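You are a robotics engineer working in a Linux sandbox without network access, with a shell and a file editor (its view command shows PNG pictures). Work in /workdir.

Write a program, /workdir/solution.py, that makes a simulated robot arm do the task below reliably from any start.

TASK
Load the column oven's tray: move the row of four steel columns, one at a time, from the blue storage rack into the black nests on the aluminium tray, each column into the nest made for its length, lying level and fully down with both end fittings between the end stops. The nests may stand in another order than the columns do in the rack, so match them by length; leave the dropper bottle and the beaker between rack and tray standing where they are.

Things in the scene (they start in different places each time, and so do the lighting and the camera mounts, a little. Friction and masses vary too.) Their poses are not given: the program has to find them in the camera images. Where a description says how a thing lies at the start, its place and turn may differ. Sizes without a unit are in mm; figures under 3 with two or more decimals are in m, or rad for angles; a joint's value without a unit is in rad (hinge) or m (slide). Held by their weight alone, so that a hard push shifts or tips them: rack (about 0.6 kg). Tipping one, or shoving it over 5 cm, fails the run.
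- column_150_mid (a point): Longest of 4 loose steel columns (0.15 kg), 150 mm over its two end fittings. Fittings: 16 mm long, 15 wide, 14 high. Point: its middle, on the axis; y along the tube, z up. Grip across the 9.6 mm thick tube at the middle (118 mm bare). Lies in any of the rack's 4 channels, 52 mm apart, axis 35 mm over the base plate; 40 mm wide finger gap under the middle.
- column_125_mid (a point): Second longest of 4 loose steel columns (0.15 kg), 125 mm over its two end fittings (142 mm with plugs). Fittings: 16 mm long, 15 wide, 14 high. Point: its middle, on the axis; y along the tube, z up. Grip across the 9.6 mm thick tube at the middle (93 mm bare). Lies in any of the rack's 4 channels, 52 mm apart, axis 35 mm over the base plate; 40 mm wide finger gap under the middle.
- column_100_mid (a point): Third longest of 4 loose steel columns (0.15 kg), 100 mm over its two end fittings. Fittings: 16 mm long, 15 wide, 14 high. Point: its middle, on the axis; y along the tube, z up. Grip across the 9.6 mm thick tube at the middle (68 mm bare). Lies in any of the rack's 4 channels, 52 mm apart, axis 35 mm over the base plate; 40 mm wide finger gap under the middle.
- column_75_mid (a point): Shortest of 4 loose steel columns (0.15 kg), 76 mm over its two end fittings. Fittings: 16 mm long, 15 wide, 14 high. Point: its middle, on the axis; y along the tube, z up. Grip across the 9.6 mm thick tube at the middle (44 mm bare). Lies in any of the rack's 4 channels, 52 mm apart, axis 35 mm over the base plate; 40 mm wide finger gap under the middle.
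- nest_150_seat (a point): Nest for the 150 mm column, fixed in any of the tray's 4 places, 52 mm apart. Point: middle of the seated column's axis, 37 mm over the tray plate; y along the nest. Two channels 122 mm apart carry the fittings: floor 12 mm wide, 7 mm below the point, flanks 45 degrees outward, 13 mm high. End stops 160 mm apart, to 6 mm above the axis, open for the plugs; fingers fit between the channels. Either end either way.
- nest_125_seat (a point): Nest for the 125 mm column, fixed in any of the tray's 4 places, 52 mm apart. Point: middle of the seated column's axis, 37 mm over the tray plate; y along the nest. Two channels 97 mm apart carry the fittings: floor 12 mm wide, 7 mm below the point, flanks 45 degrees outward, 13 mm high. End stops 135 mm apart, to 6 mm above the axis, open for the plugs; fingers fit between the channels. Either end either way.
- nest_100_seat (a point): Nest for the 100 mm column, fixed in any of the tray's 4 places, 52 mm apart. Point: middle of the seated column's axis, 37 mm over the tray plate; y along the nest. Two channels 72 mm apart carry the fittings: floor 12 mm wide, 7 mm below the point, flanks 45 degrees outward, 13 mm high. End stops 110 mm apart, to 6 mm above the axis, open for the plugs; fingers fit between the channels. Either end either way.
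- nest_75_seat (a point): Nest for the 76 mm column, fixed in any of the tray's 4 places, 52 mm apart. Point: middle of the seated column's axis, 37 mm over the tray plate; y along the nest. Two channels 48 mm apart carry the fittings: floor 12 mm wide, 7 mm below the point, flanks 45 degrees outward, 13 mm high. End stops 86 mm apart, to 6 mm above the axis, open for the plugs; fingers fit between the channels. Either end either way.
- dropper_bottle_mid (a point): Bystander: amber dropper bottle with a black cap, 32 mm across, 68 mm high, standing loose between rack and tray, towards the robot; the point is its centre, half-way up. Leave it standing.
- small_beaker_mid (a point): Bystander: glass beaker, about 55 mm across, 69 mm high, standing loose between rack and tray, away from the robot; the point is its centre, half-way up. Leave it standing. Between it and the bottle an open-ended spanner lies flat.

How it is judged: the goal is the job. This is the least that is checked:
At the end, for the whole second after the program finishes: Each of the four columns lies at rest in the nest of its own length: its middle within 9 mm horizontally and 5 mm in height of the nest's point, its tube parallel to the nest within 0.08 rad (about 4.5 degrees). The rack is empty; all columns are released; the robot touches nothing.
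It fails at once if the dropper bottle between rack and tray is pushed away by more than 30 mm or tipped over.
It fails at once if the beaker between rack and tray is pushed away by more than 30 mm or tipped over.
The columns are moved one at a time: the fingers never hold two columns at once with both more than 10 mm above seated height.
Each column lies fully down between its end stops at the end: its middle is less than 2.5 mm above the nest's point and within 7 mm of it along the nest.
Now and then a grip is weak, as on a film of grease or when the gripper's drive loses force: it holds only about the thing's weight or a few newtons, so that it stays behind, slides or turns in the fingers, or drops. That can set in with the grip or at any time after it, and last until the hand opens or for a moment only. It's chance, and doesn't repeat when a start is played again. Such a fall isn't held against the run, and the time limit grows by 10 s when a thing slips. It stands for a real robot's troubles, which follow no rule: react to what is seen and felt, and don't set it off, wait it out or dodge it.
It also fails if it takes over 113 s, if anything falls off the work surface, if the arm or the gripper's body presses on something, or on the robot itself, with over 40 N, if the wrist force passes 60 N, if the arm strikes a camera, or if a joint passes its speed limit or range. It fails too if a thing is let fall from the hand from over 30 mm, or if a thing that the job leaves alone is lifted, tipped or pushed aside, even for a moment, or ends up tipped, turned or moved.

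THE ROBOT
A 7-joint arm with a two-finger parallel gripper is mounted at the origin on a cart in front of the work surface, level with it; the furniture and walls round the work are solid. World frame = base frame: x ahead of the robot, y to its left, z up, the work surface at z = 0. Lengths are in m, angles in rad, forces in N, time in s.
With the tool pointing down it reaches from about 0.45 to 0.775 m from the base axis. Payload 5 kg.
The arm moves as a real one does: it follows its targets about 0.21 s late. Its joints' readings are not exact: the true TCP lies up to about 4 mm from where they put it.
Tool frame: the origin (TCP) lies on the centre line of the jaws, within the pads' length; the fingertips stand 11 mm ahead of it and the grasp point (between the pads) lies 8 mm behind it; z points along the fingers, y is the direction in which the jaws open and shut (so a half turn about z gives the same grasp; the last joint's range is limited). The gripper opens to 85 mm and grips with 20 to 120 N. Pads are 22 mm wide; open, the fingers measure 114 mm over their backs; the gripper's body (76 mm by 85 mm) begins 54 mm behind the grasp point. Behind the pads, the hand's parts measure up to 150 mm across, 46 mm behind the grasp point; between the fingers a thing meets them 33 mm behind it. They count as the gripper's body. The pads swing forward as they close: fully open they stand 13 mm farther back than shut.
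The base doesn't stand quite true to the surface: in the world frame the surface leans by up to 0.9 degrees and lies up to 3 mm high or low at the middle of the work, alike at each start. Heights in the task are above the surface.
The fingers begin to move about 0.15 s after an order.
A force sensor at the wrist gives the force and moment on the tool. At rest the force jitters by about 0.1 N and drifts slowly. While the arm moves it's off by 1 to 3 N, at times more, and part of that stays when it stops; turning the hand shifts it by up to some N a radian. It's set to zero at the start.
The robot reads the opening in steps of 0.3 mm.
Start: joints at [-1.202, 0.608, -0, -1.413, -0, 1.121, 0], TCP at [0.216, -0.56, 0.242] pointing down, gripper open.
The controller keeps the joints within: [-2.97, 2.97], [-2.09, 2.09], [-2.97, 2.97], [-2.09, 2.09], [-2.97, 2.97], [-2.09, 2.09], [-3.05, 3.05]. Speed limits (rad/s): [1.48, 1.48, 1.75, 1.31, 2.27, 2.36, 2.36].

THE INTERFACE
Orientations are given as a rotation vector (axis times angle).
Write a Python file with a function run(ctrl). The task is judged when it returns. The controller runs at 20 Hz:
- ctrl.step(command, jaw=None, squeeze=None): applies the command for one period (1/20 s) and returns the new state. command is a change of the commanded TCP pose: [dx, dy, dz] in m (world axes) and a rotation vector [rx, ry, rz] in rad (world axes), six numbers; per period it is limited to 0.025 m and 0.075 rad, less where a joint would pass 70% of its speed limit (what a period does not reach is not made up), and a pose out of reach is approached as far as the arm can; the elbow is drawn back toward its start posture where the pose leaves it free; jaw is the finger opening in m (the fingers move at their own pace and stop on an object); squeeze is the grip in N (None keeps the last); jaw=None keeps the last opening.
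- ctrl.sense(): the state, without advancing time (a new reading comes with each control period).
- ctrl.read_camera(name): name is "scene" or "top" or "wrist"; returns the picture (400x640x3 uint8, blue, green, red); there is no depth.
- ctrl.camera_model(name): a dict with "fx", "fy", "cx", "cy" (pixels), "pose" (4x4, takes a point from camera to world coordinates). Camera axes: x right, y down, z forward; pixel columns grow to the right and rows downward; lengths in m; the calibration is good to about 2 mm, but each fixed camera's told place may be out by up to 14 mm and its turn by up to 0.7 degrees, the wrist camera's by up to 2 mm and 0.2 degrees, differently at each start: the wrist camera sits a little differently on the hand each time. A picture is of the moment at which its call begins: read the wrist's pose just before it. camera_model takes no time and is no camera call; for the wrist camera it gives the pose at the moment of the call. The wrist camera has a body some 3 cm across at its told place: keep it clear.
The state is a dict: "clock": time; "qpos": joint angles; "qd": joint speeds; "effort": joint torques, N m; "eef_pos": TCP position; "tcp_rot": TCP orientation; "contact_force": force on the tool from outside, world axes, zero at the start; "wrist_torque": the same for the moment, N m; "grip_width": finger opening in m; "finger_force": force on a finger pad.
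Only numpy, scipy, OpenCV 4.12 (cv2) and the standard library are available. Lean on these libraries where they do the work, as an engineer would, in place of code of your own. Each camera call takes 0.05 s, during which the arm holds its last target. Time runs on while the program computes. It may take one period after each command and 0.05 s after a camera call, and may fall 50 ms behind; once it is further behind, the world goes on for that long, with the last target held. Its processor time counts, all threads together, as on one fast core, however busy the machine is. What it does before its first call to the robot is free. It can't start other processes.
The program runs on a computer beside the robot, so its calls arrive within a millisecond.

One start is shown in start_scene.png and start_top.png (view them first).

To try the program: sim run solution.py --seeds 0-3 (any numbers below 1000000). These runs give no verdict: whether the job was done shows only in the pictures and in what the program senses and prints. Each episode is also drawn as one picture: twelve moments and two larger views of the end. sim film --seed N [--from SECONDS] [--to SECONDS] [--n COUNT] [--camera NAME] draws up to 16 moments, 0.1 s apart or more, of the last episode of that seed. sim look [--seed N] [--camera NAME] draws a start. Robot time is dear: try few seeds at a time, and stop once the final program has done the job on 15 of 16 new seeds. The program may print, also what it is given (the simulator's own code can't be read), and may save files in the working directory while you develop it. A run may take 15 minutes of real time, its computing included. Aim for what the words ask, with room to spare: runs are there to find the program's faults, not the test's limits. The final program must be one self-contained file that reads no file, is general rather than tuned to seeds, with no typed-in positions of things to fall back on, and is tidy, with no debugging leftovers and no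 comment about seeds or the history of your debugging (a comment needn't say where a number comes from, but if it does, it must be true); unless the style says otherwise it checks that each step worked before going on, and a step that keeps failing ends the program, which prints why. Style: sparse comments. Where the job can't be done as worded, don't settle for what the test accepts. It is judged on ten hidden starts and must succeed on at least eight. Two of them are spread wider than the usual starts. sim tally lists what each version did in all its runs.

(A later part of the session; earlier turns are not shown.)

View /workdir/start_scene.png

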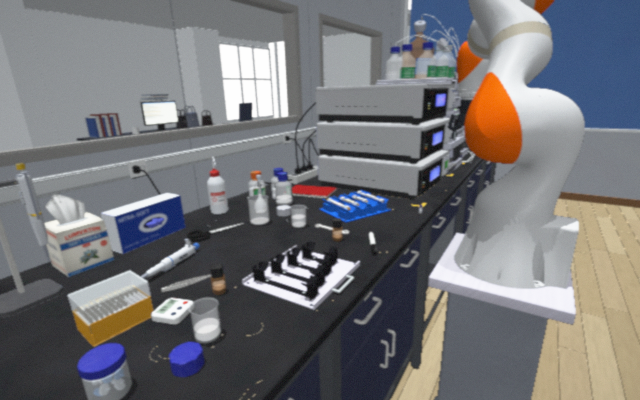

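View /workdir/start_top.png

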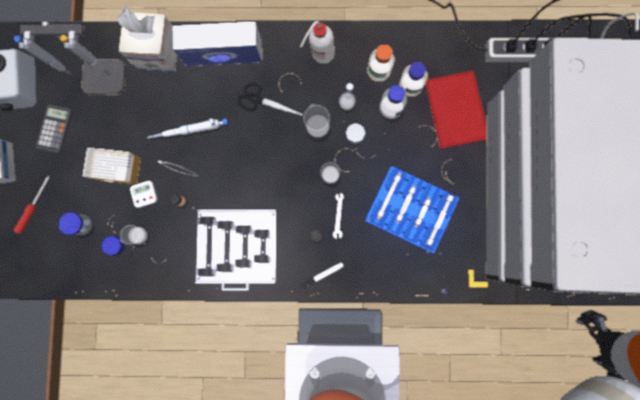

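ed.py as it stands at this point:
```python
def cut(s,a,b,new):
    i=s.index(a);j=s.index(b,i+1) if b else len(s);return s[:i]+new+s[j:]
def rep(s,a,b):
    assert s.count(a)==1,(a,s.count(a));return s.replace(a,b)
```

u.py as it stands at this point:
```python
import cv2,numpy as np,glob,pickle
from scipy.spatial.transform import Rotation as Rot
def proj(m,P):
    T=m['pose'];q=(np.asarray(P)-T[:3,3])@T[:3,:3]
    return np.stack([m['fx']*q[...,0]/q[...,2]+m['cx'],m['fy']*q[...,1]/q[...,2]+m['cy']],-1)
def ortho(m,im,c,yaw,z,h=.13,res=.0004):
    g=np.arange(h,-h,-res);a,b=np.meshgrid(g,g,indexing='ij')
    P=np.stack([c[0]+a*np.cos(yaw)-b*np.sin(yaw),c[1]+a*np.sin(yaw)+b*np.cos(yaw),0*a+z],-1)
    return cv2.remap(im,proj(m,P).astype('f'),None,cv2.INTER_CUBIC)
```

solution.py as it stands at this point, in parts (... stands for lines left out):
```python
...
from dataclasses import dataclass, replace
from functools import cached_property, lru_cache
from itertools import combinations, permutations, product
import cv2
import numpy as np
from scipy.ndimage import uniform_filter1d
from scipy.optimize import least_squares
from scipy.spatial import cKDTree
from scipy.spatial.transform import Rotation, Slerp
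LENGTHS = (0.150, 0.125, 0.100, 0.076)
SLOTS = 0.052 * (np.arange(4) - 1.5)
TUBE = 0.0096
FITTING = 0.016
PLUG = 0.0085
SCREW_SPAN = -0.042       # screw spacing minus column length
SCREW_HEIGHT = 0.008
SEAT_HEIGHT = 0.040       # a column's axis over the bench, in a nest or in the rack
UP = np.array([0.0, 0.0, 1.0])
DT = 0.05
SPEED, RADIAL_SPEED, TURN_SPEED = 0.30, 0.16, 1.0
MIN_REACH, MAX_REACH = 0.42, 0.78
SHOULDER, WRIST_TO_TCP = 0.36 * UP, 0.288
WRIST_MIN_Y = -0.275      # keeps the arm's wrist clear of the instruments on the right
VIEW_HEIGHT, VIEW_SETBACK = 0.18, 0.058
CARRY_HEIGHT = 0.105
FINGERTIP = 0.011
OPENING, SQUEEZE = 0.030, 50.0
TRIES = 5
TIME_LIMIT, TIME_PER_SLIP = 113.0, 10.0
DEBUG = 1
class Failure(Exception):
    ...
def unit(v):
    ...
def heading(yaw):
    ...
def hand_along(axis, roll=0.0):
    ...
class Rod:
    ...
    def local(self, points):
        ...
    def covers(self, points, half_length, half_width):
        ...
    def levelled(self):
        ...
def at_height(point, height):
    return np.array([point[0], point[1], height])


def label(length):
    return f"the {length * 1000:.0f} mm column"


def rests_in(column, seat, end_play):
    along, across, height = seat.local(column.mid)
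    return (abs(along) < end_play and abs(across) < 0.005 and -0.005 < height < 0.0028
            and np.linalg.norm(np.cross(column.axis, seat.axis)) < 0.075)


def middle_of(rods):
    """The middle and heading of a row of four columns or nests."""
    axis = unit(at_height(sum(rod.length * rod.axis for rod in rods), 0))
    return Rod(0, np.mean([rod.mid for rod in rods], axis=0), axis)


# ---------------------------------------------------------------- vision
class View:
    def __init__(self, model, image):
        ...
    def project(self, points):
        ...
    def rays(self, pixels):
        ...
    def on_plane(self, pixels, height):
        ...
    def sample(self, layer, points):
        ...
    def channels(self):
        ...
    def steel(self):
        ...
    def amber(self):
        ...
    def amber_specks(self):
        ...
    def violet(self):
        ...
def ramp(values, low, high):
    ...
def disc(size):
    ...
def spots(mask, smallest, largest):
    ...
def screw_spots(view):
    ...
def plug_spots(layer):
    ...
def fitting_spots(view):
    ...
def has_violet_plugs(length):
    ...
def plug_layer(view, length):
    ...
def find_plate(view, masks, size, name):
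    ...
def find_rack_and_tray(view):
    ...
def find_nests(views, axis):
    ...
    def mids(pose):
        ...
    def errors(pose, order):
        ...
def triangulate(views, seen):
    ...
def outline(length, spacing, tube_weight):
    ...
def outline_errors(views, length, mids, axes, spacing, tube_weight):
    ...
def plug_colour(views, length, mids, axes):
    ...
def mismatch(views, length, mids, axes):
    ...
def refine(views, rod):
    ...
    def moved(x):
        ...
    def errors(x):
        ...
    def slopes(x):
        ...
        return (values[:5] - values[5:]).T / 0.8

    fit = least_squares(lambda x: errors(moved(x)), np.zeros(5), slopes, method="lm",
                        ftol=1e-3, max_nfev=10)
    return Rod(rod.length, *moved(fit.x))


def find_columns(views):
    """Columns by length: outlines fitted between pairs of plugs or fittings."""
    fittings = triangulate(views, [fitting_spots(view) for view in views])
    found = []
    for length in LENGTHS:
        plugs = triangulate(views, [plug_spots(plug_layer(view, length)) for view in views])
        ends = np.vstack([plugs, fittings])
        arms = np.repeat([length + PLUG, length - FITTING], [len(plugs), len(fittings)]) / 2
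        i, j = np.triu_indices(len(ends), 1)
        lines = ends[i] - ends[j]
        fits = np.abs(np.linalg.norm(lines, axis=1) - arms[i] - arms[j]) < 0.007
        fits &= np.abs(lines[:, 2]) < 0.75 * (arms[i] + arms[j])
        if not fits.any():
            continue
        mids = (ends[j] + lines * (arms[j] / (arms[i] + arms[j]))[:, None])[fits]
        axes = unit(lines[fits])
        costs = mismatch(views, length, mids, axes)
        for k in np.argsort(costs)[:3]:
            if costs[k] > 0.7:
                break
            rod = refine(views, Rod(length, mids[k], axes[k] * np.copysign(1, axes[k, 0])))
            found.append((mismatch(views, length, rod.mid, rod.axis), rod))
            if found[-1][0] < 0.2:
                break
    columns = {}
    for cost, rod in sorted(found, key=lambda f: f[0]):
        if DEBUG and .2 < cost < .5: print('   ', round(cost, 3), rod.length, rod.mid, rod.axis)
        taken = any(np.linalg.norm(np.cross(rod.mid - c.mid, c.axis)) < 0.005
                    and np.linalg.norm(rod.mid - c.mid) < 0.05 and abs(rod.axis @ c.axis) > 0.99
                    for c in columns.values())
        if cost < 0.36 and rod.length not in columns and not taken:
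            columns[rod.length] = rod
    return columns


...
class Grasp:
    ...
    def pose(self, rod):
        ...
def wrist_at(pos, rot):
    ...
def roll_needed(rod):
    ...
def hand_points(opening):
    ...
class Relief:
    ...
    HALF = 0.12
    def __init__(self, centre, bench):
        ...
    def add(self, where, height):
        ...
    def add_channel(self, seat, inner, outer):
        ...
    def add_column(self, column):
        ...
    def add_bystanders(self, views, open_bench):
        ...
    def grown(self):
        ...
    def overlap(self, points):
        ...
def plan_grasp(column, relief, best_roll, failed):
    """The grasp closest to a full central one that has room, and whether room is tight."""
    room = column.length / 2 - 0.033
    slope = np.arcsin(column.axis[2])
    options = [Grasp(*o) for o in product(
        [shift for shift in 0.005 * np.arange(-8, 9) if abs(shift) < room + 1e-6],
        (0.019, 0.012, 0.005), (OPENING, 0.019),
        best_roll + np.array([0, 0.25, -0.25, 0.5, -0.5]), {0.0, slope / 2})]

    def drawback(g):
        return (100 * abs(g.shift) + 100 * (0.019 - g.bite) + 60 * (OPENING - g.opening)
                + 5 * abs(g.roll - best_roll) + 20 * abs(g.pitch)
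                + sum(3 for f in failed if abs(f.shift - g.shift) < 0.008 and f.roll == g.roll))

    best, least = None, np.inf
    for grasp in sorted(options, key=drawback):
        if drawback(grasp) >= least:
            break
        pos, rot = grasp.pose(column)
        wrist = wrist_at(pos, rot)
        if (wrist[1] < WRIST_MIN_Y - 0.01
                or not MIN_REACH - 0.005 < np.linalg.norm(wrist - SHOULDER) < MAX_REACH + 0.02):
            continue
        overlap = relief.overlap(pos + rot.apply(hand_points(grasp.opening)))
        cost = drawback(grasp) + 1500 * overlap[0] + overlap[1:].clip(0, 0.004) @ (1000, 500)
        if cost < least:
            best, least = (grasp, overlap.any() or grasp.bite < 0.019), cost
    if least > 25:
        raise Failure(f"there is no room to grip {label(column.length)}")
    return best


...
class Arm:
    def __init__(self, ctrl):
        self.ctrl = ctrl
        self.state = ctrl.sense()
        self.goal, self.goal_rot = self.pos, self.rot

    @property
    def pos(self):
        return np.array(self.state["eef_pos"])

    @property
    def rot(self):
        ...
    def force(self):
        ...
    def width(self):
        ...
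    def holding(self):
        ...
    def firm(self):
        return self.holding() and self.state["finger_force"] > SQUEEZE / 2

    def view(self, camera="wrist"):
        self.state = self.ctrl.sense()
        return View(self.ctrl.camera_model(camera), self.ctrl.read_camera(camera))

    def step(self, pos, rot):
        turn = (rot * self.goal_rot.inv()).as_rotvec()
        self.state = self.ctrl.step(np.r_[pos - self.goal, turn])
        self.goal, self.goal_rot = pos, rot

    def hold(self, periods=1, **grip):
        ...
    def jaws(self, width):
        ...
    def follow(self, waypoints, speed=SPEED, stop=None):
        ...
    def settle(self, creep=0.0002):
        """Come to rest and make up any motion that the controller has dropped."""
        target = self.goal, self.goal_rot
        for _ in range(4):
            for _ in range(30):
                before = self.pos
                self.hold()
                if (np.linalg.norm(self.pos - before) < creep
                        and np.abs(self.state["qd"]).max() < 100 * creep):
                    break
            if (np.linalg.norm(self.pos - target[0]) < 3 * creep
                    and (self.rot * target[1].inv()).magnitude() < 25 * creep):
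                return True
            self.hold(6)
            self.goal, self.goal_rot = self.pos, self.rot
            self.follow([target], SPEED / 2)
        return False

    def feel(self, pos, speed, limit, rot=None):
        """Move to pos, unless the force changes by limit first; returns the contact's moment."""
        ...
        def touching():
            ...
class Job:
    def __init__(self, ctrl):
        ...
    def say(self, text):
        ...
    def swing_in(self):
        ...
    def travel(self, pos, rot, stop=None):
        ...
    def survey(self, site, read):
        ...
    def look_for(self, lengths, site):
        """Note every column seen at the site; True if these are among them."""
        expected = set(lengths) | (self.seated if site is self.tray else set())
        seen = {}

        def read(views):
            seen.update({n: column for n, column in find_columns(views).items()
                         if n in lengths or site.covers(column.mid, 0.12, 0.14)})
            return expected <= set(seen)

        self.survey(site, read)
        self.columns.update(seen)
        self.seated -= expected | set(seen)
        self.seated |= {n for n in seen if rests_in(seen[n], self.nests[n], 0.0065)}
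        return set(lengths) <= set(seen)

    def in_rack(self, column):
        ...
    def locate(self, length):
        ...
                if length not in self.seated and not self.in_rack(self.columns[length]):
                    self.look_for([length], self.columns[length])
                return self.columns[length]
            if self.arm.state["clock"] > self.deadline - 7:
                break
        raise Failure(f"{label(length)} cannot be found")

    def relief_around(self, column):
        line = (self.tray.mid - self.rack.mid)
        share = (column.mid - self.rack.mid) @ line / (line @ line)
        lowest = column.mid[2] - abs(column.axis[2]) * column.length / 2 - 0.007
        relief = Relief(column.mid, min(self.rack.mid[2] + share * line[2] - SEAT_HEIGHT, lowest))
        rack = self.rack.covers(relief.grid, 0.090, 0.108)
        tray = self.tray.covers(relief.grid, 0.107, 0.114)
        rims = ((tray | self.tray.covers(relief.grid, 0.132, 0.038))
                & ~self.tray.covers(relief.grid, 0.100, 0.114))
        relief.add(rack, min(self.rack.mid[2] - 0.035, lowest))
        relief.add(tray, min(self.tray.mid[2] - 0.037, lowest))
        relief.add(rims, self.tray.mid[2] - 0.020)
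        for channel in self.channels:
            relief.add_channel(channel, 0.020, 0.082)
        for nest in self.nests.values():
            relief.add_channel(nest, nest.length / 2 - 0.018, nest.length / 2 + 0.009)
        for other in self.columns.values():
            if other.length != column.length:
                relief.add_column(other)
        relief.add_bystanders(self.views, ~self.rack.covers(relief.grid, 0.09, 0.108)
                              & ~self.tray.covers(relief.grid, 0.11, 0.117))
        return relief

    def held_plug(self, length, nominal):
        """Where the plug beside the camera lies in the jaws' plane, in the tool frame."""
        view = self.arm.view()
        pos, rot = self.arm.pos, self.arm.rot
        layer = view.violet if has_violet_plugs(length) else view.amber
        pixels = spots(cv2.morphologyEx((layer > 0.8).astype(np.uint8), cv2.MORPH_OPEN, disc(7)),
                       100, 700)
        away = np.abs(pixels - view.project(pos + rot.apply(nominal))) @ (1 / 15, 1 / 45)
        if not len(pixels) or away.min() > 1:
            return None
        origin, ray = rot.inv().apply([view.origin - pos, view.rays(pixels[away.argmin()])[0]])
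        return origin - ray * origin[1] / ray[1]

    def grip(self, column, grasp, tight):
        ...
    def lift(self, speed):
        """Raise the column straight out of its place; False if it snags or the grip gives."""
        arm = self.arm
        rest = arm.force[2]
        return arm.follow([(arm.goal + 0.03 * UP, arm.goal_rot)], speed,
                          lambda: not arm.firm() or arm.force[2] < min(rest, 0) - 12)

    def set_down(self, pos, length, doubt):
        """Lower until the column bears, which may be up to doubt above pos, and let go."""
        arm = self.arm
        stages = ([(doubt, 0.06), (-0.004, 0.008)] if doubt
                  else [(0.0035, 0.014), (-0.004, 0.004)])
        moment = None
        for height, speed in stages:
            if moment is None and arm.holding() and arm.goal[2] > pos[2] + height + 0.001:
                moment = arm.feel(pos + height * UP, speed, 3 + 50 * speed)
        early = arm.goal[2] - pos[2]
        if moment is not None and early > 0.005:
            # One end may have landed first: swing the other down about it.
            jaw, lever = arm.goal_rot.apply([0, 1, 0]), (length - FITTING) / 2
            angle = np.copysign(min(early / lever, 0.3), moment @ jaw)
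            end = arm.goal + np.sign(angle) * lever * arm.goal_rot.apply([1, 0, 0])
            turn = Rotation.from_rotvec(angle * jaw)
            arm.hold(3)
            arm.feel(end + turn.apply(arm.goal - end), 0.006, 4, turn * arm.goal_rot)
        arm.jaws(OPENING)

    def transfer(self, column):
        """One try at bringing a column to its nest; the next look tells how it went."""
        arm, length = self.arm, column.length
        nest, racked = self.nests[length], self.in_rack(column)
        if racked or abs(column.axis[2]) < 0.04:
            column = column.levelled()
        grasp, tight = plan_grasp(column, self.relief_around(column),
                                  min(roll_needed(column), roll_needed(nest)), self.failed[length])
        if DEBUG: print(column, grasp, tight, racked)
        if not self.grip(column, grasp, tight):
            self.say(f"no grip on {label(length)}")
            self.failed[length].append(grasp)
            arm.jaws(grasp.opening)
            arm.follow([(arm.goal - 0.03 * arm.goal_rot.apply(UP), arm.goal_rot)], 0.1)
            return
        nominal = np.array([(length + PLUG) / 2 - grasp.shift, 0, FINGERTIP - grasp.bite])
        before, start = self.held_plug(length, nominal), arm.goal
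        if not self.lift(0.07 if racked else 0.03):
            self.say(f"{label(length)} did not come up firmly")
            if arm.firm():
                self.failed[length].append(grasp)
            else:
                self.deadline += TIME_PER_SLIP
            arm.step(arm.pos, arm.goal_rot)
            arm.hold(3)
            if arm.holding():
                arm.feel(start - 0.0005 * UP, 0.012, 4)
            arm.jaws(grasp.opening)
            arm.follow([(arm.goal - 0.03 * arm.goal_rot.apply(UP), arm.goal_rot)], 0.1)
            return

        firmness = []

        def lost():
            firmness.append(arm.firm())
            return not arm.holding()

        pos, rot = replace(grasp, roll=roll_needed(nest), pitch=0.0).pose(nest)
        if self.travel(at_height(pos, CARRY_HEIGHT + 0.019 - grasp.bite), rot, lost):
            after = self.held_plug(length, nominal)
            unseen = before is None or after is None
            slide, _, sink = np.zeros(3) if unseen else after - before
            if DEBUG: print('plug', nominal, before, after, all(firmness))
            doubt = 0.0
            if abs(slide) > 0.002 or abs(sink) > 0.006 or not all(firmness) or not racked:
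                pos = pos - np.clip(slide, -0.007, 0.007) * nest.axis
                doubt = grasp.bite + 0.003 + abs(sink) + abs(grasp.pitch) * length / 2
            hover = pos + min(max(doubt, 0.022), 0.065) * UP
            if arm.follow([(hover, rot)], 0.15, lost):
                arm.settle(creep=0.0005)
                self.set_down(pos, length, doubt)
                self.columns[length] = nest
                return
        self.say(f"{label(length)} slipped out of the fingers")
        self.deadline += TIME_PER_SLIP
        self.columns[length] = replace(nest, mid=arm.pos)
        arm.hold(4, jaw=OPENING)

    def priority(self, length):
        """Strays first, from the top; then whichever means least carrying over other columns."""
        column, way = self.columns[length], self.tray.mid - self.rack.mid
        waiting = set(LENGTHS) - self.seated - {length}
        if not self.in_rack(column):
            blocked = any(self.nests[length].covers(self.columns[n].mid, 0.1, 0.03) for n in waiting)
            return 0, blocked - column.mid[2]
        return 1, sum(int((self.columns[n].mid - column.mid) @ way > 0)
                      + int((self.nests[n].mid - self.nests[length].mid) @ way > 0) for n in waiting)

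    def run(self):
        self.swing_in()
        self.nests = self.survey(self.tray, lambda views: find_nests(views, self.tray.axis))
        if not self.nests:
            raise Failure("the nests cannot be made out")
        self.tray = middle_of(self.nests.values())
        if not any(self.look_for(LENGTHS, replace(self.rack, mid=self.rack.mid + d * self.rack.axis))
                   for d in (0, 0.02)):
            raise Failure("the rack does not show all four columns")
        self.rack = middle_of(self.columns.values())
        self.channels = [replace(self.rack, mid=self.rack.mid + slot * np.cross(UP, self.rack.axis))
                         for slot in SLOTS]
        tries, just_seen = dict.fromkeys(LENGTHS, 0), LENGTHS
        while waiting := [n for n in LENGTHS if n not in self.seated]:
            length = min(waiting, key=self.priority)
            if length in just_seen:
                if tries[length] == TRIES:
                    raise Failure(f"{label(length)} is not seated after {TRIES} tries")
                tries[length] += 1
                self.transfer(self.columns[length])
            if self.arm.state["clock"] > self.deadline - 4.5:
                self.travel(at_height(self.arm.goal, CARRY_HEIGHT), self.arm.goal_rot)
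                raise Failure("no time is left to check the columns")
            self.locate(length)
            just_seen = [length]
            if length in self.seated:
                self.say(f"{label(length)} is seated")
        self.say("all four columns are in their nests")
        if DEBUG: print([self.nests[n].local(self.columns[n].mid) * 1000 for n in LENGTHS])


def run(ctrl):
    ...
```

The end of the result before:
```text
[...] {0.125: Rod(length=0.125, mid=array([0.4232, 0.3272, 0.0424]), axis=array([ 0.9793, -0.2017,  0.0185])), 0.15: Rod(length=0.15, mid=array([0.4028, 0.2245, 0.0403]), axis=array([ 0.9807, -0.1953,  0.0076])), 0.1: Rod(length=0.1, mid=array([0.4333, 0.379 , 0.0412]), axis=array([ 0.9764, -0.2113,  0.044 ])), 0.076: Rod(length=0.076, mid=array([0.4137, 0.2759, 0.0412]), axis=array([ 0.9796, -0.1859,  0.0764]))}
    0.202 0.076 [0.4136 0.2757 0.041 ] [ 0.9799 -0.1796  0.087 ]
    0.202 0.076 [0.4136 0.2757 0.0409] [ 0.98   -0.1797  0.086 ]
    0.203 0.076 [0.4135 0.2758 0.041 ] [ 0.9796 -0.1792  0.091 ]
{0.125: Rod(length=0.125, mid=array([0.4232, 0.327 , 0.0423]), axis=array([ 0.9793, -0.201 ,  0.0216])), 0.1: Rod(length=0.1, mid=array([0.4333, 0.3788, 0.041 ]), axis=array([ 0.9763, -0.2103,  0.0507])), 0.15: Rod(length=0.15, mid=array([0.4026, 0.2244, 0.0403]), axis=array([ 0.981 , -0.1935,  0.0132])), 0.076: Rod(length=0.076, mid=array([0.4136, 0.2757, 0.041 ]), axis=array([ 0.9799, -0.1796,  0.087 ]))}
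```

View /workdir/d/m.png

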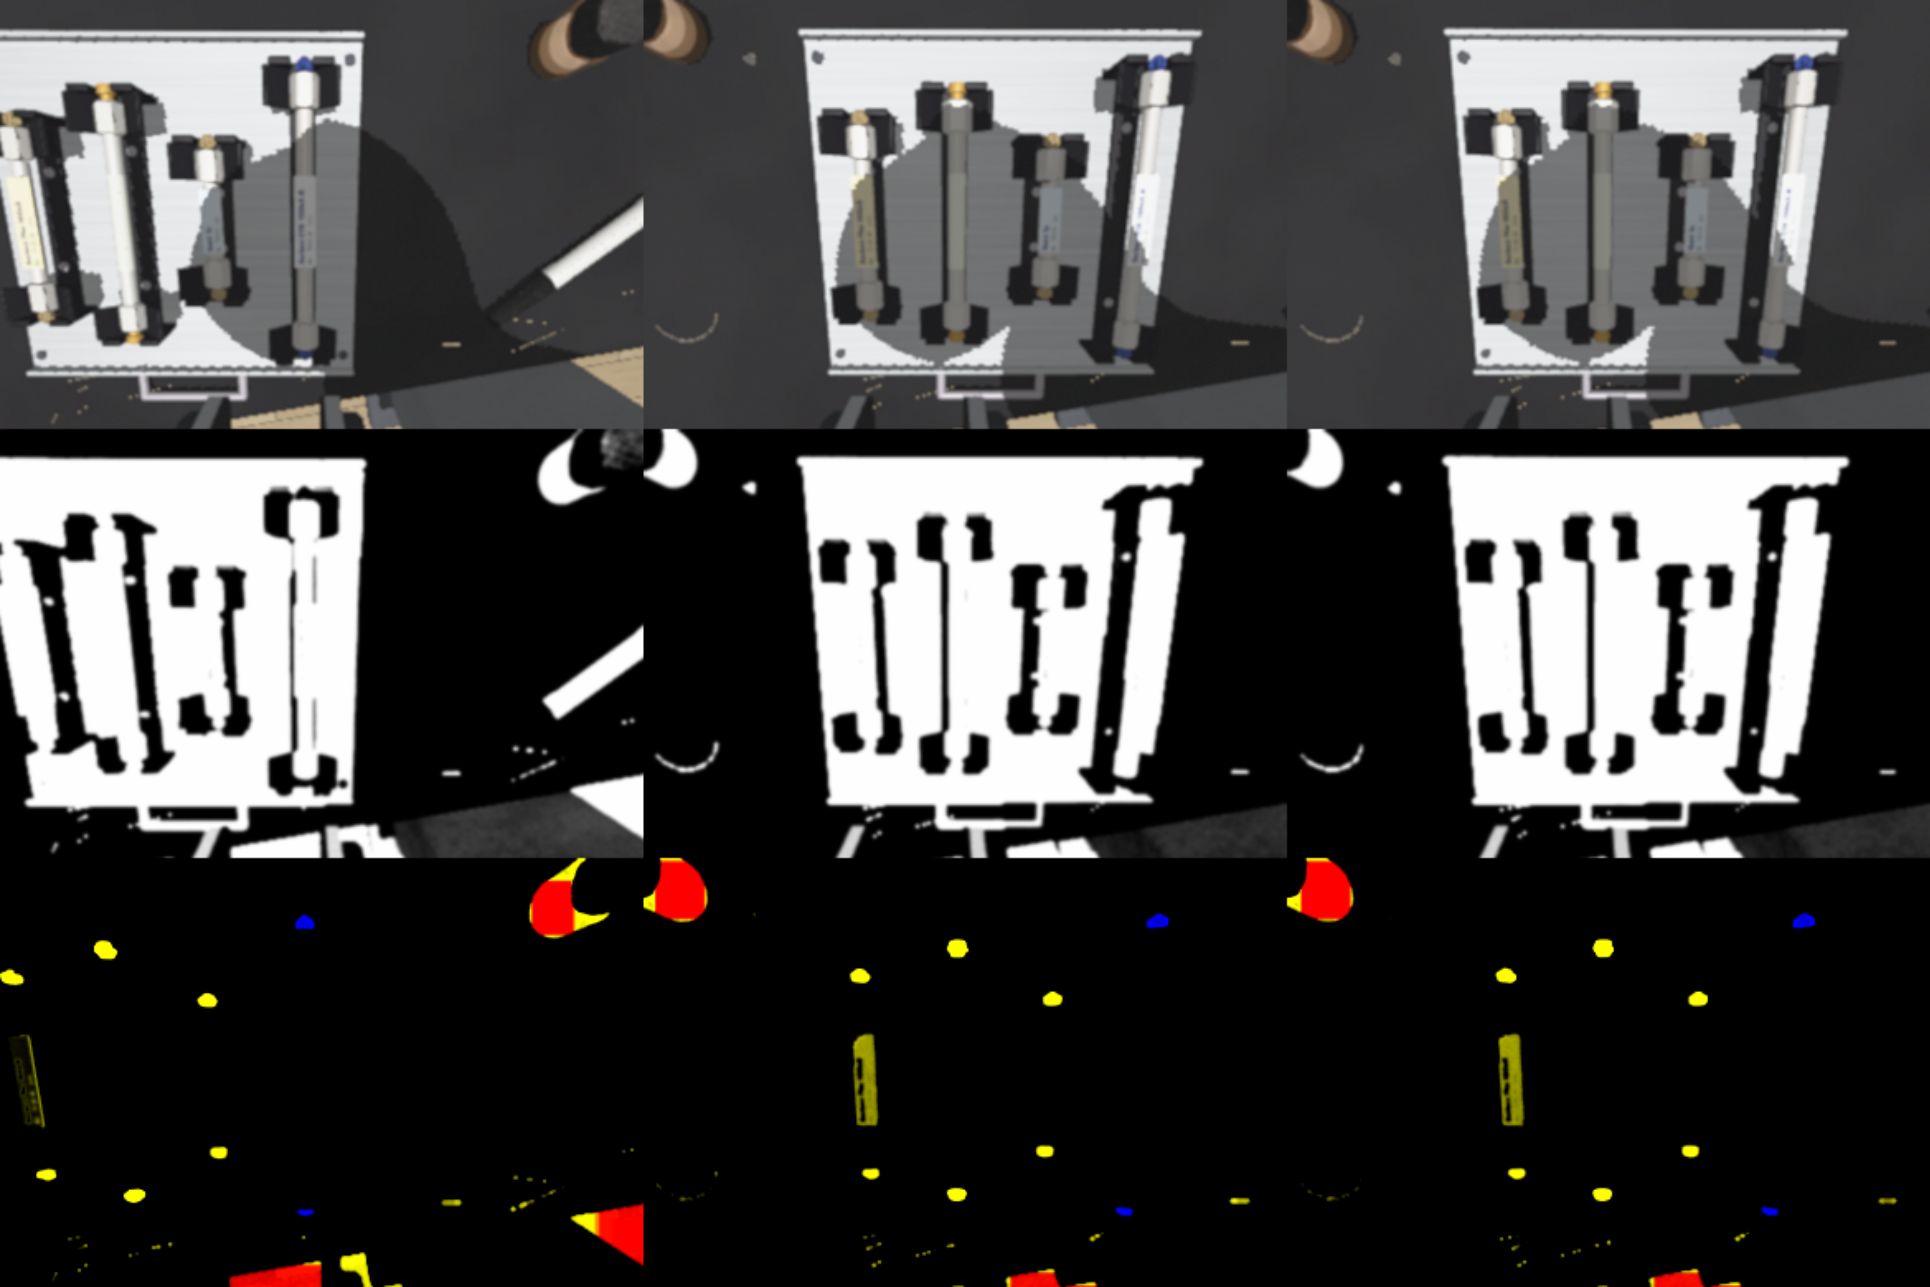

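```bash
cd /workdir; cat > e4.py <<'E'
from ed import *
s=open('solution.py').read()
s=rep(s,"{0.0, slope / 2}","{0.0, -slope / 2}")
s=cut(s,"def rests_in","def middle_of",'''def rests_in(column, seat, end_play):
    along, across, height = seat.local(column.mid)
    _, skew, slope = seat.local(seat.mid + column.axis)
    return (abs(along) < end_play and abs(across) < 0.005 and -0.005 < height < 0.0025
            and abs(skew) < 0.075 and abs(slope) * column.length < 0.009)


''')
s=rep(s,"abs(column.axis[2]) < 0.04:","abs(column.axis[2]) * length < 0.005:")
s=cut(s,"    def lift(","    def set_down",'''    def lift(self, grasp, racked):
        """Raise the column out of its place; if it snags or the grip gives, put it back."""
        arm, start = self.arm, self.arm.goal
        for regrips_left in (2, 1, 0):
            snag = min(arm.force[2], 0) - 12
            if arm.follow([(start + 0.03 * UP, arm.goal_rot)], 0.07 if racked else 0.03,
                          lambda: not arm.firm() or arm.force[2] < snag):
                return True
            snagged = arm.firm()
            self.say("the column snags" if snagged else "the grip gave way")
            arm.step(arm.pos, arm.goal_rot)
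            arm.hold(3)
            back = arm.holding() and arm.feel(start, 0.012, 5) is None
            if snagged or not (back and racked and regrips_left):
                break
            arm.jaws(grasp.opening)
            arm.jaws(0)
        return False

    def let_go(self, opening):
        arm = self.arm
        arm.jaws(opening)
        arm.follow([(arm.goal - 0.03 * arm.goal_rot.apply(UP), arm.goal_rot)], 0.1)

''')
s=cut(s,"        if not self.grip(column","    def priority",'''        if self.grip(column, grasp, tight):
            plug = self.held_plug(length, grasp)
            if self.lift(grasp, racked):
                self.deliver(nest, grasp, plug, racked)
                return
        self.say(f"{label(length)} did not come up")
        if not racked:
            self.failed[length].append(grasp)
        self.let_go(grasp.opening)

''')
s=rep(s,"""        arm, length = self.arm, column.length
        nest, racked""","""        length = column.length
        nest, racked""")
s=rep(s,"    def transfer(",'''    def deliver(self, nest, grasp, plug, racked):
        """Carry the held column to its nest, allowing for any way it has moved in the fingers."""
        arm, length, firmness = self.arm, nest.length, []

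        def lost():
            firmness.append(arm.firm())
            return not arm.holding()

        pos, rot = replace(grasp, roll=roll_needed(nest), pitch=0.0).pose(nest)
        if self.travel(at_height(pos, CARRY_HEIGHT + 0.019 - grasp.bite), rot, lost):
            now = self.held_plug(length, grasp)
            unseen = plug is None or now is None
            slide, _, sink = np.zeros(3) if unseen else now - plug
            if DEBUG: print('plug', plug, now, np.mean(firmness))
            doubt = 0.0
            if unseen or abs(slide) > 0.002 or abs(sink) > 0.006 or not (all(firmness) and racked):
                pos = pos - np.clip(slide, -0.007, 0.007) * nest.axis
                doubt = max(grasp.bite, abs(sink)) + 0.004 + abs(grasp.pitch) * length / 2
            if arm.follow([(pos + np.clip(doubt, 0.022, 0.065) * UP, rot)],
                          0.04 if unseen else 0.15, lost):
                arm.settle(creep=0.0005)
                self.set_down(pos, length, doubt)
                self.columns[length] = nest
                return
        self.say(f"{label(length)} slipped out of the fingers")
        self.deadline += TIME_PER_SLIP
        self.columns[length] = replace(nest, mid=arm.pos)
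        arm.hold(4, jaw=OPENING)

    def transfer(''')
s=rep(s,"def held_plug(self, length, nominal):","def held_plug(self, length, grasp):")
s=rep(s,"""        pos, rot = self.arm.pos, self.arm.rot
""","""        pos, rot = self.arm.pos, self.arm.rot
        nominal = [(length + PLUG) / 2 - grasp.shift, 0, FINGERTIP - grasp.bite]
""")
s=rep(s,"""        stages = ([(doubt, 0.06), (-0.004, 0.008)] if doubt
                  else [(0.0035, 0.014), (-0.004, 0.004)])""","""        stages = [(-0.005, 0.007)] if doubt else [(0.0035, 0.014), (-0.004, 0.004)]""")
s=rep(s,'"""Lower until the column bears, which may be up to doubt above pos, and let go."""','"""Lower until the column bears, slowly all the way if in doubt, and let go."""')
s=rep(s,"""        if moment is not None and early""","""        if DEBUG: print('contact', round(early * 1000, 1), moment)
        if moment is not None and early""")
s=rep(s,"""            if self.arm.state["clock"] > self.deadline - 4.5:""","""            all_down = all(rests_in(self.columns[n], self.nests[n], END_PLAY) for n in LENGTHS)
            if all_down and self.arm.state["clock"] > self.deadline - 6:""")
s=rep(s,"self.nests[n], 0.0065)","self.nests[n], END_PLAY)")
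s=rep(s,"UP = np","END_PLAY = 0.0065\nUP = np")
s=rep(s,"print(column, grasp, tight, racked)","print(length, column.mid, column.axis, np.array(list(vars(grasp).values())), tight, racked)")
s=rep(s,".2 < cost < .5",".23 < cost < .42")
open('solution.py','w').write(s)
E
python3 e4.py; cat solution.py wrap.txt > dev.py; time sim run dev.py --seeds 4,25,29,24
```

```text
seed 4: ran (71.68 s, 0.42 s of it while the program computed)
  peaks (forces smoothed over 0.04 s; joint_speed as a share of its limit): {'wrist_N': 12.48, 'joint_speed': 0.56}
  printed:
    0.125 [0.5741 0.1156 0.0405] [ 0.993  -0.1182  0.    ] [0.    0.019 0.03  0.    0.   ] False True
     11.6 s: the grip gave way
    plug [ 0.0672  0.     -0.0011] [ 0.0674  0.     -0.0057] 1.0
    contact 1.4 [0.0976 0.2113 0.0044]
     22.0 s: the 125 mm column is seated
    0.15 [0.5802 0.1673 0.0414] [ 0.993  -0.1183  0.    ] [0.    0.019 0.03  0.    0.   ] False True
    plug [ 0.0801  0.     -0.0002] [ 0.0802  0.     -0.0055] 1.0
    contact 2.4 [0.0588 0.1966 0.0006]
     37.0 s: the 150 mm column is seated
    0.1 [0.5862 0.2192 0.0391] [ 0.9926 -0.1215  0.    ] [ 0.     0.019  0.03  -0.02   0.   ] False True
    plug [ 0.0541  0.     -0.0024] [ 0.054   0.     -0.0037] 1.0
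    contact -1.3 [ 0.2223  0.4444 -0.0148]
     53.3 s: the 100 mm column is seated
    0.076 [0.5922 0.2713 0.0387] [ 0.9919 -0.1273  0.    ] [ 0.     0.019  0.03  -0.2    0.   ] False True
    plug [ 0.0415  0.     -0.006 ] [ 0.0407  0.     -0.0024] 1.0
    contact -2.8 [-0.0797  0.1282 -0.0051]
        0.233 0.076 [ 0.4635 -0.3275  0.0338] [ 0.9845 -0.1572  0.0784]
        0.244 0.076 [ 0.4633 -0.3276  0.0335] [ 0.9825 -0.1444  0.1174]
     70.2 s: the 76 mm column is seated
     70.2 s: all four columns are in their nests
    [array([-0.833 ,  0.5792, -3.1519]), array([-0.6548, -0.4502,  0.0836]), array([-0.3471, -0.5263, -0.6849]), array([-0.7898, -0.4953, -2.6151])]
    d/r_157813.pkl
seed 25: ran (67.83 s, 0.33 s of it while the program computed)
  peaks (forces smoothed over 0.04 s; joint_speed as a share of its limit): {'wrist_N': 12.84, 'joint_speed': 0.44}
  printed:
    0.15 [0.5519 0.1753 0.0438] [0.9619 0.2733 0.    ] [0.    0.019 0.03  0.    0.   ] False True
    plug [ 0.0805  0.     -0.004 ] [ 0.0808  0.     -0.0013] 1.0
    contact 2.6 [ 0.0456  0.1425 -0.0001]
     20.1 s: the 150 mm column is seated
    0.1 [0.5235 0.275  0.0424] [0.9621 0.2727 0.    ] [0.    0.019 0.03  0.    0.   ] False True
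    plug [ 0.0558  0.     -0.0143] [ 0.057  -0.     -0.0192] 1.0
    contact 0.5 [ 0.1609  0.379  -0.0009]
     36.0 s: the 100 mm column is seated
    0.125 [0.5095 0.3246 0.0443] [0.9615 0.2747 0.    ] [0.    0.019 0.03  0.    0.   ] False True
    plug [ 0.0679  0.     -0.0128] [ 0.0684 -0.     -0.0177] 1.0
    contact 1.8 [ 0.0784  0.1463 -0.0082]
     51.3 s: the 125 mm column is seated
    0.076 [0.5375 0.225  0.0417] [0.9619 0.2732 0.    ] [0.    0.019 0.03  0.    0.   ] False True
    plug [ 0.044  0.    -0.015] [ 0.0454  0.     -0.0178] 1.0
    contact -0.2 [ 0.1116  0.3573 -0.0056]
     66.3 s: the 76 mm column is seated
     66.3 s: all four columns are in their nests
    [array([-0.2883,  0.9189, -0.9494]), array([-0.771 ,  0.7926, -0.4679]), array([-0.8613,  0.0356, -1.9923]), array([ 0.3418,  1.5023, -1.0445])]
    d/r_98598.pkl
seed 29: ran (71.82 s, 0.27 s of it while the program computed)
  peaks (forces smoothed over 0.04 s; joint_speed as a share of its limit): {'wrist_N': 13.21, 'joint_speed': 0.47}
  printed:
    0.125 [0.3897 0.1771 0.0436] [ 0.9959 -0.0905  0.    ] [0.    0.019 0.03  0.    0.   ] False True
    plug [ 0.0669  0.     -0.0009] [ 0.0672  0.     -0.0048] 1.0
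    contact 2.0 [0.1059 0.2648 0.0071]
     20.5 s: the 125 mm column is seated
    0.15 [0.3992 0.2802 0.0443] [ 0.9962 -0.0876  0.    ] [0.    0.019 0.03  0.    0.   ] False True
    plug [ 0.0799  0.     -0.0012] [ 0.0798  0.     -0.0029] 1.0
    contact 1.8 [0.058  0.1283 0.0069]
     36.8 s: the 150 mm column is seated
    0.1 [0.3941 0.2288 0.042 ] [ 0.996  -0.0899  0.    ] [0.    0.019 0.03  0.    0.   ] False True
    plug [ 0.0538  0.     -0.0023] [ 0.0545  0.     -0.0054] 1.0
    contact 0.2 [ 0.0998  0.3815 -0.0102]
     52.5 s: the 100 mm column is seated
    0.076 [0.4032 0.333  0.0411] [ 0.9945 -0.1046  0.    ] [0.    0.019 0.03  0.    0.   ] False True
    plug [ 0.0409  0.     -0.0045] [ 0.0414  0.     -0.0058] 1.0
    contact -2.2 [0.1257 0.2001 0.008 ]
     70.4 s: the 76 mm column is seated
     70.4 s: all four columns are in their nests
    [array([-1.2809, -0.5047, -1.4741]), array([-0.6274, -0.4018, -0.6812]), array([-0.3394,  0.4283, -1.7181]), array([-0.5882, -1.1655, -1.7905])]
    d/r_954334.pkl
seed 24: ran (78.63 s, 0.28 s of it while the program computed)
  peaks (forces smoothed over 0.04 s; joint_speed as a share of its limit): {'wrist_N': 19.91, 'joint_speed': 0.51}
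  printed:
    0.15 [ 0.5696 -0.1926  0.0395] [0.9889 0.1485 0.    ] [0.    0.019 0.03  0.    0.   ] False True
    plug [ 0.0809  0.     -0.0016] None 1.0
    contact 3.3 [-0.44    0.5727 -0.0123]
     25.9 s: the 150 mm column is seated
    0.125 [ 0.5775 -0.2437  0.0387] [0.9889 0.1488 0.    ] [0.    0.019 0.03  0.    0.   ] False True
    plug [ 0.0687  0.     -0.0173] [ 0.0686  0.     -0.0165] 1.0
    contact 2.4 [-0.0979  0.1676 -0.0073]
     41.7 s: the 125 mm column is seated
    0.1 [ 0.562  -0.1411  0.0382] [0.989  0.1481 0.    ] [0.    0.019 0.03  0.    0.   ] False True
    plug None [ 0.0565  0.     -0.0167] 1.0
    contact 0.0 [-0.2077  0.4185  0.0093]
     59.0 s: the 100 mm column is seated
    0.076 [ 0.585  -0.2953  0.0367] [0.9874 0.1582 0.    ] [ 0.     0.019  0.03  -0.08   0.   ] False True
    plug None [ 0.0462  0.     -0.0183] 1.0
    contact 0.1 [-0.2956  0.6039 -0.0146]
     77.2 s: the 76 mm column is seated
     77.2 s: all four columns are in their nests
    [array([ 0.2012,  0.7438, -1.4528]), array([ 0.7731,  0.2523, -0.8029]), array([ 0.0492, -0.1535, -0.8461]), array([ 1.0763,  0.4659, -1.4388])]
    d/r_409176.pkl
seed 4 drawn, picture: /workdir/pics/film_13_4.png
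seed 24 drawn, picture: /workdir/pics/film_13_24.png
seed 25 drawn, picture: /workdir/pics/film_13_25.png
seed 29 drawn, picture: /workdir/pics/film_13_29.png
4 run

real	2m35.157s
user	0m0.017s
sys	0m0.021s
```

```bash
cd /workdir; cat > a5.py <<'E'
from u import *
import solution as S
S.DEBUG=0
np.set_printoptions(precision=1,suppress=True,linewidth=150)
for f in (157813,855542,409176,954334,98598):
    _,V=pickle.load(open('d/r_%d.pkl'%f,'rb'));V=[S.View(v[1],v[2]) for v in V[-2:]]
    for n,c in sorted(S.find_columns(V).items()):
        P=S.triangulate(V,[S.plug_spots(S.plug_layer(v,n)) for v in V]);E=[c.mid+k*c.axis*(n+.009)/2 for k in(1,-1)]
        print(f,n,np.array(E)[:,2]*1000,np.array([P[np.linalg.norm(P-e,axis=1).argmin()][2]*1000 for e in E]))
_,V=pickle.load(open('d/r_409176.pkl','rb'));V=[S.View(v[1],v[2]) for v in V if v[3]['eef_pos'][2]<.15]
cv2.imwrite('d/m.png',cv2.resize(np.vstack([np.hstack([v.image[70:270,230:350] for v in V]),np.hstack([(np.dstack([v.violet,v.amber,v.amber])*255).astype('u1')[70:270,230:350] for v in V])]),None,fx=2,fy=2))
E
python3 a5.py
```

View /workdir/d/m.png

```text
157813 0.076 [37.1 30.5] [36.7 37.4]
157813 0.1 [37.2 34.3] [36.4 36.2]
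157813 0.125 [37.2 36. ] [38.4 39.7]
157813 0.15 [34.6 32.2] [37.3 37.7]
855542 0.076 [43.5 38.2] [43.4 42.1]
855542 0.1 [43. 39.] [44.  43.3]
855542 0.125 [43.2 41.2] [45.  44.2]
855542 0.15 [41.1 39.2] [42.1 43.1]
409176 0.076 [42.2 38.3] [42.6 41.7]
409176 0.1 [42.2 39.5] [41.9 40.8]
409176 0.125 [41.6 40.1] [43.8 42.6]
409176 0.15 [41.1 39.3] [42.1 41.6]
954334 0.076 [39.4 34.9] [38.9 39.6]
954334 0.1 [39.6 36.3] [40.8 40.3]
954334 0.125 [39.9 37.6] [41.5 42.1]
954334 0.15 [39.2 36.3] [39.7 38.2]
98598 0.076 [40.5 36. ] [40.  40.3]
98598 0.1 [37.2 34.5] [39.4 38.7]
98598 0.125 [39.2 36.5] [41.  41.1]
98598 0.15 [39.  36.8] [39.4 40.8]
```

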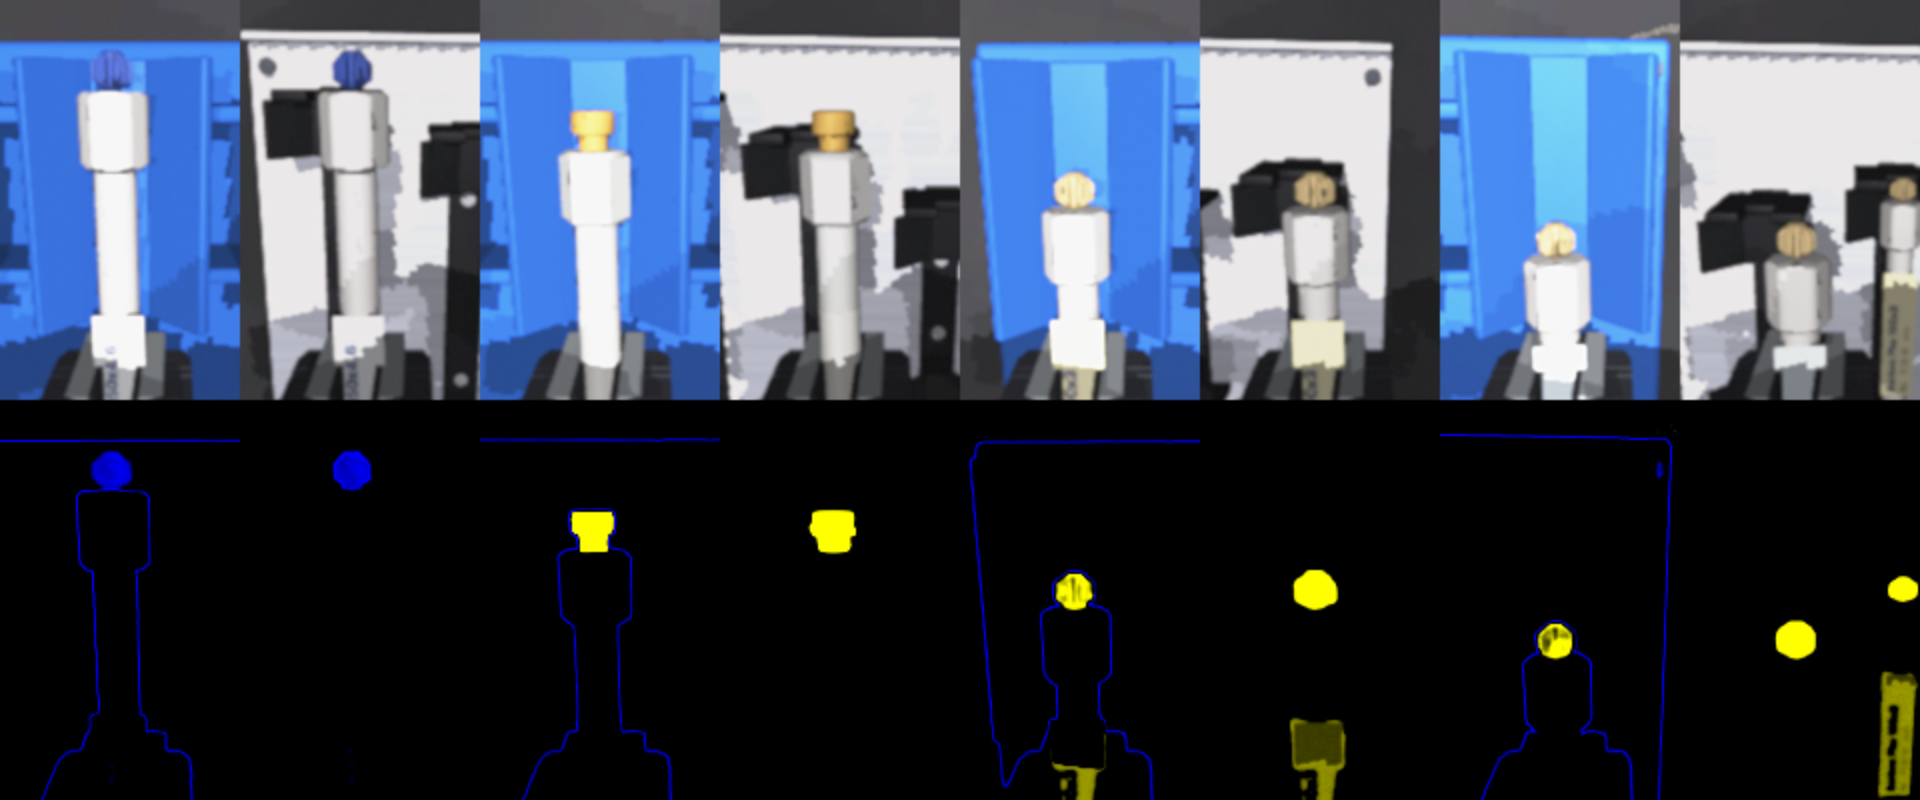

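```bash
cd /workdir; cat > e5.py <<'E'
from ed import *
s=open('solution.py').read()
s=rep(s,"def find_columns(",'''def level_by_plugs(rod, plugs):
    """Average each end's height with that of its plug, where one was seen."""
    ends = rod.mid + np.outer((0.5, -0.5), (rod.length + PLUG) * rod.axis)
    for end in ends:
        near = plugs[np.linalg.norm((plugs - end) / (0.004, 0.004, 0.010), axis=1) < 1]
        if len(near):
            end[2] = (end[2] + near[:, 2].mean()) / 2
    return Rod(rod.length, ends.mean(axis=0), unit(ends[0] - ends[1]))


def find_columns(''')
s=rep(s,"rod.mid, rod.axis), rod))","rod.mid, rod.axis), level_by_plugs(rod, plugs)))")
s=rep(s,"-0.005 < height < 0.0025","-0.006 < height < 0.003")
s=cut(s,"        view = self.arm.view()\n        pos, rot","    def grip",'''        view = self.arm.view_from_hand()
        nominal = [(length + PLUG) / 2 - grasp.shift, 0, FINGERTIP - grasp.bite]
        layer = view.violet if has_violet_plugs(length) else view.amber
        pixels = spots(cv2.medianBlur((layer > 0.35).astype(np.uint8), 7), 100, 600)
        away = np.abs(pixels - view.project(nominal)) @ (1 / 20, 1 / 50)
        if not len(pixels) or away.min() > 1:
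            return None
        ray = view.rays(pixels[away.argmin()])[0]
        return view.origin - ray * view.origin[1] / ray[1]

''')
s=rep(s,"""        self.goal, self.goal_rot = self.pos, self.rot

    @property""","""        self.goal, self.goal_rot = self.pos, self.rot
        tool = np.eye(4)
        tool[:3, :3], tool[:3, 3] = self.rot.as_matrix(), self.pos
        model = ctrl.camera_model("wrist")
        self.camera_on_hand = {**model, "pose": np.linalg.inv(tool) @ model["pose"]}

    @property""")
s=rep(s,"    def step(self, pos, rot):",'''    def view_from_hand(self):
        return View(self.camera_on_hand, self.ctrl.read_camera("wrist"))

    def step(self, pos, rot):''')
s=rep(s,"""    def relief_around(self, column):
        line = (self.tray.mid - self.rack.mid)
        share = (column.mid - self.rack.mid) @ line / (line @ line)
""","""    def bench_height(self, point):
        line = self.tray.mid - self.rack.mid
        share = (point - self.rack.mid) @ line / (line @ line)
        return self.rack.mid[2] + share * line[2] - SEAT_HEIGHT

    def relief_around(self, column):
""")
s=rep(s,"min(self.rack.mid[2] + share * line[2] - SEAT_HEIGHT, lowest))","min(self.bench_height(column.mid), lowest))")
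s=rep(s,"""            column = column.levelled()
""","""            column = column.levelled()
        if racked:
            column.mid = at_height(column.mid, self.bench_height(column.mid) + SEAT_HEIGHT)
""")
s=rep(s,"(0.0035, 0.014)","(0.004, 0.014)")
open('solution.py','w').write(s)
E
python3 e5.py; cat > stage.txt <<'E'

_deliver=Job.deliver
_plan=None
def _staged(self,nest,grasp,plug,racked):
    global _plan
    rng=np.random.default_rng(int(nest.mid[0]*1e6))
    if _plan is None: _plan=[['bench','tray'],['rack','bench'],['tray','rack']][int(self.tray.mid[0]*1e4)%3]
    if not racked or not _plan: return _deliver(self,nest,grasp,plug,racked)
    kind=_plan.pop(0); arm=self.arm
    p={'bench':(self.rack.mid+self.tray.mid)/2,'tray':self.tray.mid,'rack':self.rack.mid}[kind]+rng.uniform(-1,1,3)*[.015,.03 if kind=='bench' else .08,0]
    yaw=np.arcsin((self.rack if kind=='rack' else self.tray).axis[1])+rng.uniform(-.3,.3)
    self.travel(at_height(p,self.bench_height(p)+(.02 if kind=='bench' else .058)),hand_along(heading(yaw)));arm.settle(.001)
    arm.jaws(OPENING); self.say('STAGED '+kind+str(p)); self.columns[nest.length]=replace(nest,mid=arm.pos)
Job.deliver=_staged
_say=Job.say
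def _s(self,t):
    _say(self,t)
    if 'is seated' in t and not _plan and len(self.seated)>=2: raise Failure('staged test over')
Job.say=_s
E
cat solution.py stage.txt wrap.txt > stage.py; time sim run stage.py --seeds 7-10
```

```text
seed 7: ran (69.0 s, 0.7 s of it while the program computed)
  peaks (forces smoothed over 0.04 s; joint_speed as a share of its limit): {'wrist_N': 27.93, 'joint_speed': 0.43}
  printed:
    0.076 [ 0.5836 -0.0712  0.0404] [ 0.9984 -0.0567  0.    ] [0.    0.019 0.03  0.    0.   ] False True
     15.9 s: STAGED tray[0.5342 0.2215 0.0426]
        0.352 0.076 [0.536  0.2116 0.007 ] [0.9859 0.165  0.0267]
    0.076 [0.536  0.2116 0.007 ] [0.9863 0.165  0.    ] [-0.005  0.005  0.019  0.     0.   ] True False
     25.8 s: the 76 mm column did not come up
        0.383 0.076 [0.5358 0.2114 0.0067] [0.9862 0.1636 0.0241]
        0.305 0.076 [0.5372 0.2118 0.0087] [0.9851 0.1643 0.0506]
        0.416 0.076 [0.537  0.212  0.0101] [0.9838 0.1785 0.0135]
    0.076 [0.5372 0.2118 0.0087] [0.9864 0.1645 0.    ] [-0.005  0.005  0.03   0.     0.   ] True False
     37.7 s: the 76 mm column did not come up
        0.366 0.076 [0.5358 0.2114 0.0067] [0.9863 0.1635 0.0236]
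        0.297 0.076 [0.5372 0.2117 0.0084] [0.9849 0.1652 0.052 ]
        0.418 0.076 [0.537 0.212 0.01 ] [0.9839 0.1778 0.0201]
    0.076 [0.5372 0.2117 0.0084] [0.9862 0.1654 0.    ] [-0.005  0.005  0.03   0.     0.   ] True False
     49.7 s: the 76 mm column did not come up
        0.341 0.076 [0.5359 0.2115 0.0079] [0.9844 0.1661 0.0582]
    0.076 [0.5359 0.2115 0.0079] [0.9861 0.1664 0.    ] [-0.005  0.005  0.03   0.     0.   ] True False
     60.7 s: the 76 mm column did not come up
        0.387 0.076 [0.5357 0.2113 0.0067] [0.9865 0.1627 0.0205]
        0.303 0.076 [0.5373 0.2117 0.0085] [0.9848 0.1649 0.0538]
        0.417 0.076 [0.537 0.212 0.01 ] [0.9838 0.1784 0.0171]
    Stopped: the 76 mm column is not seated after 5 tries
    d/r_624401.pkl
seed 8: ran (76.96 s, 0.61 s of it while the program computed)
  peaks (forces smoothed over 0.04 s; joint_speed as a share of its limit): {'wrist_N': 41.62, 'joint_speed': 0.5}
  printed:
    0.15 [0.5204 0.0844 0.0413] [0.988  0.1545 0.    ] [ 0.     0.019  0.03  -0.1    0.   ] False True
     13.5 s: STAGED rack[0.4984 0.1907 0.042 ]
        0.238 0.076 [0.5047 0.1844 0.0413] [0.9888 0.1481 0.0155]
        0.374 0.076 [0.5002 0.1337 0.0431] [0.9868 0.1522 0.0559]
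        0.374 0.076 [0.5001 0.1337 0.0431] [0.9867 0.1521 0.0573]
    0.15 [0.4985 0.1936 0.0486] [0.9876 0.1568 0.    ] [ 0.005  0.005  0.019 -0.6    0.   ] True False
     24.2 s: the grip gave way
     24.9 s: the 150 mm column did not come up
        0.238 0.076 [0.5048 0.1842 0.0412] [0.9886 0.1499 0.0142]
        0.346 0.076 [0.5245 0.1375 0.0426] [ 0.9869  0.154  -0.0476]
        0.346 0.076 [0.5245 0.1375 0.0425] [ 0.987   0.154  -0.0464]
    0.15 [0.4986 0.1937 0.0484] [0.9878 0.156  0.    ] [ 0.005  0.005  0.03  -0.35   0.   ] True False
    plug [0.0749 0.     0.0001] [0.075  0.     0.0096] 1.0
    contact -4.2 [0.0114 0.2637 0.0025]
     47.9 s: the 150 mm column is seated
        0.351 0.076 [0.5242 0.1381 0.0431] [ 0.987   0.1557 -0.0388]
        0.352 0.076 [0.5242 0.1381 0.0432] [ 0.987   0.1557 -0.0403]
    0.1 [0.5121 0.1363 0.0418] [0.9878 0.1556 0.    ] [0.    0.019 0.03  0.    0.   ] False True
     56.1 s: STAGED bench[ 0.5133 -0.0251  0.0404]
    0.1 [ 0.5128 -0.0253  0.0072] [ 1.     -0.0031  0.    ] [0.    0.005 0.03  0.    0.   ] True False
    plug [0.0552 0.     0.0093] [0.0554 0.     0.0064] 1.0
    contact 3.7 [ 0.1867  0.6196 -0.0034]
     75.6 s: the 100 mm column is seated
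    Stopped: staged test over
    d/r_720737.pkl
seed 9: ran (85.88 s, 0.53 s of it while the program computed)
  peaks (forces smoothed over 0.04 s; joint_speed as a share of its limit): {'wrist_N': 23.5, 'joint_speed': 0.43}
  printed:
    0.125 [ 0.5956 -0.0556  0.0411] [0.9606 0.2779 0.    ] [0.    0.019 0.03  0.    0.   ] False True
     15.5 s: STAGED bench[0.6112 0.0755 0.0416]
    0.125 [0.6113 0.0742 0.0098] [0.8934 0.4494 0.    ] [0.    0.005 0.03  0.    0.   ] True False
    plug [ 0.0672 -0.      0.0199] [0.0672 0.     0.0182] 1.0
    contact 2.2 [-0.1981  0.3842  0.0141]
     35.9 s: the 125 mm column is seated
    0.076 [ 0.6098 -0.1053  0.0409] [0.9615 0.2749 0.    ] [0.    0.019 0.03  0.    0.   ] False True
     44.6 s: STAGED tray[0.5866 0.1884 0.0424]
        0.315 0.076 [0.5857 0.1957 0.0156] [0.9646 0.2187 0.1474]
    0.076 [0.5857 0.1957 0.0156] [0.9646 0.2187 0.1474] [ 0.005  0.005  0.03   0.    -0.074] True False
     61.9 s: the grip gave way
     62.5 s: the 76 mm column did not come up
        0.362 0.076 [ 0.6265 -0.2089  0.0408] [0.9561 0.2888 0.05  ]
        0.362 0.076 [ 0.6265 -0.2089  0.0408] [0.9561 0.2887 0.0495]
    Stopped: the 76 mm column cannot be found
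    d/r_686709.pkl
seed 10: stopped at 23.35 s: the force at the wrist passed 60 N (23.35 s, 0.13 s of it while the program computed)
  peaks (forces smoothed over 0.04 s; joint_speed as a share of its limit): {'wrist_N': 60.62, 'joint_speed': 0.55}
  printed:
    0.15 [0.5617 0.1377 0.0404] [1.     0.0063 0.    ] [0.    0.019 0.03  0.    0.   ] False True
     13.1 s: STAGED rack[0.5519 0.0971 0.0406]
    0.15 [0.5509 0.0996 0.0487] [0.984  0.1607 0.0764] [ 0.01   0.005  0.03  -0.25   0.   ] True False
    d/r_230524.pkl
seed 7 drawn, picture: /workdir/pics/film_17_7.png
seed 8 drawn, picture: /workdir/pics/film_17_8.png
seed 9 drawn, picture: /workdir/pics/film_17_9.png
seed 10 drawn, picture: /workdir/pics/film_17_10.png
4 run

real	3m47.398s
user	0m0.059s
sys	0m0.012s
```

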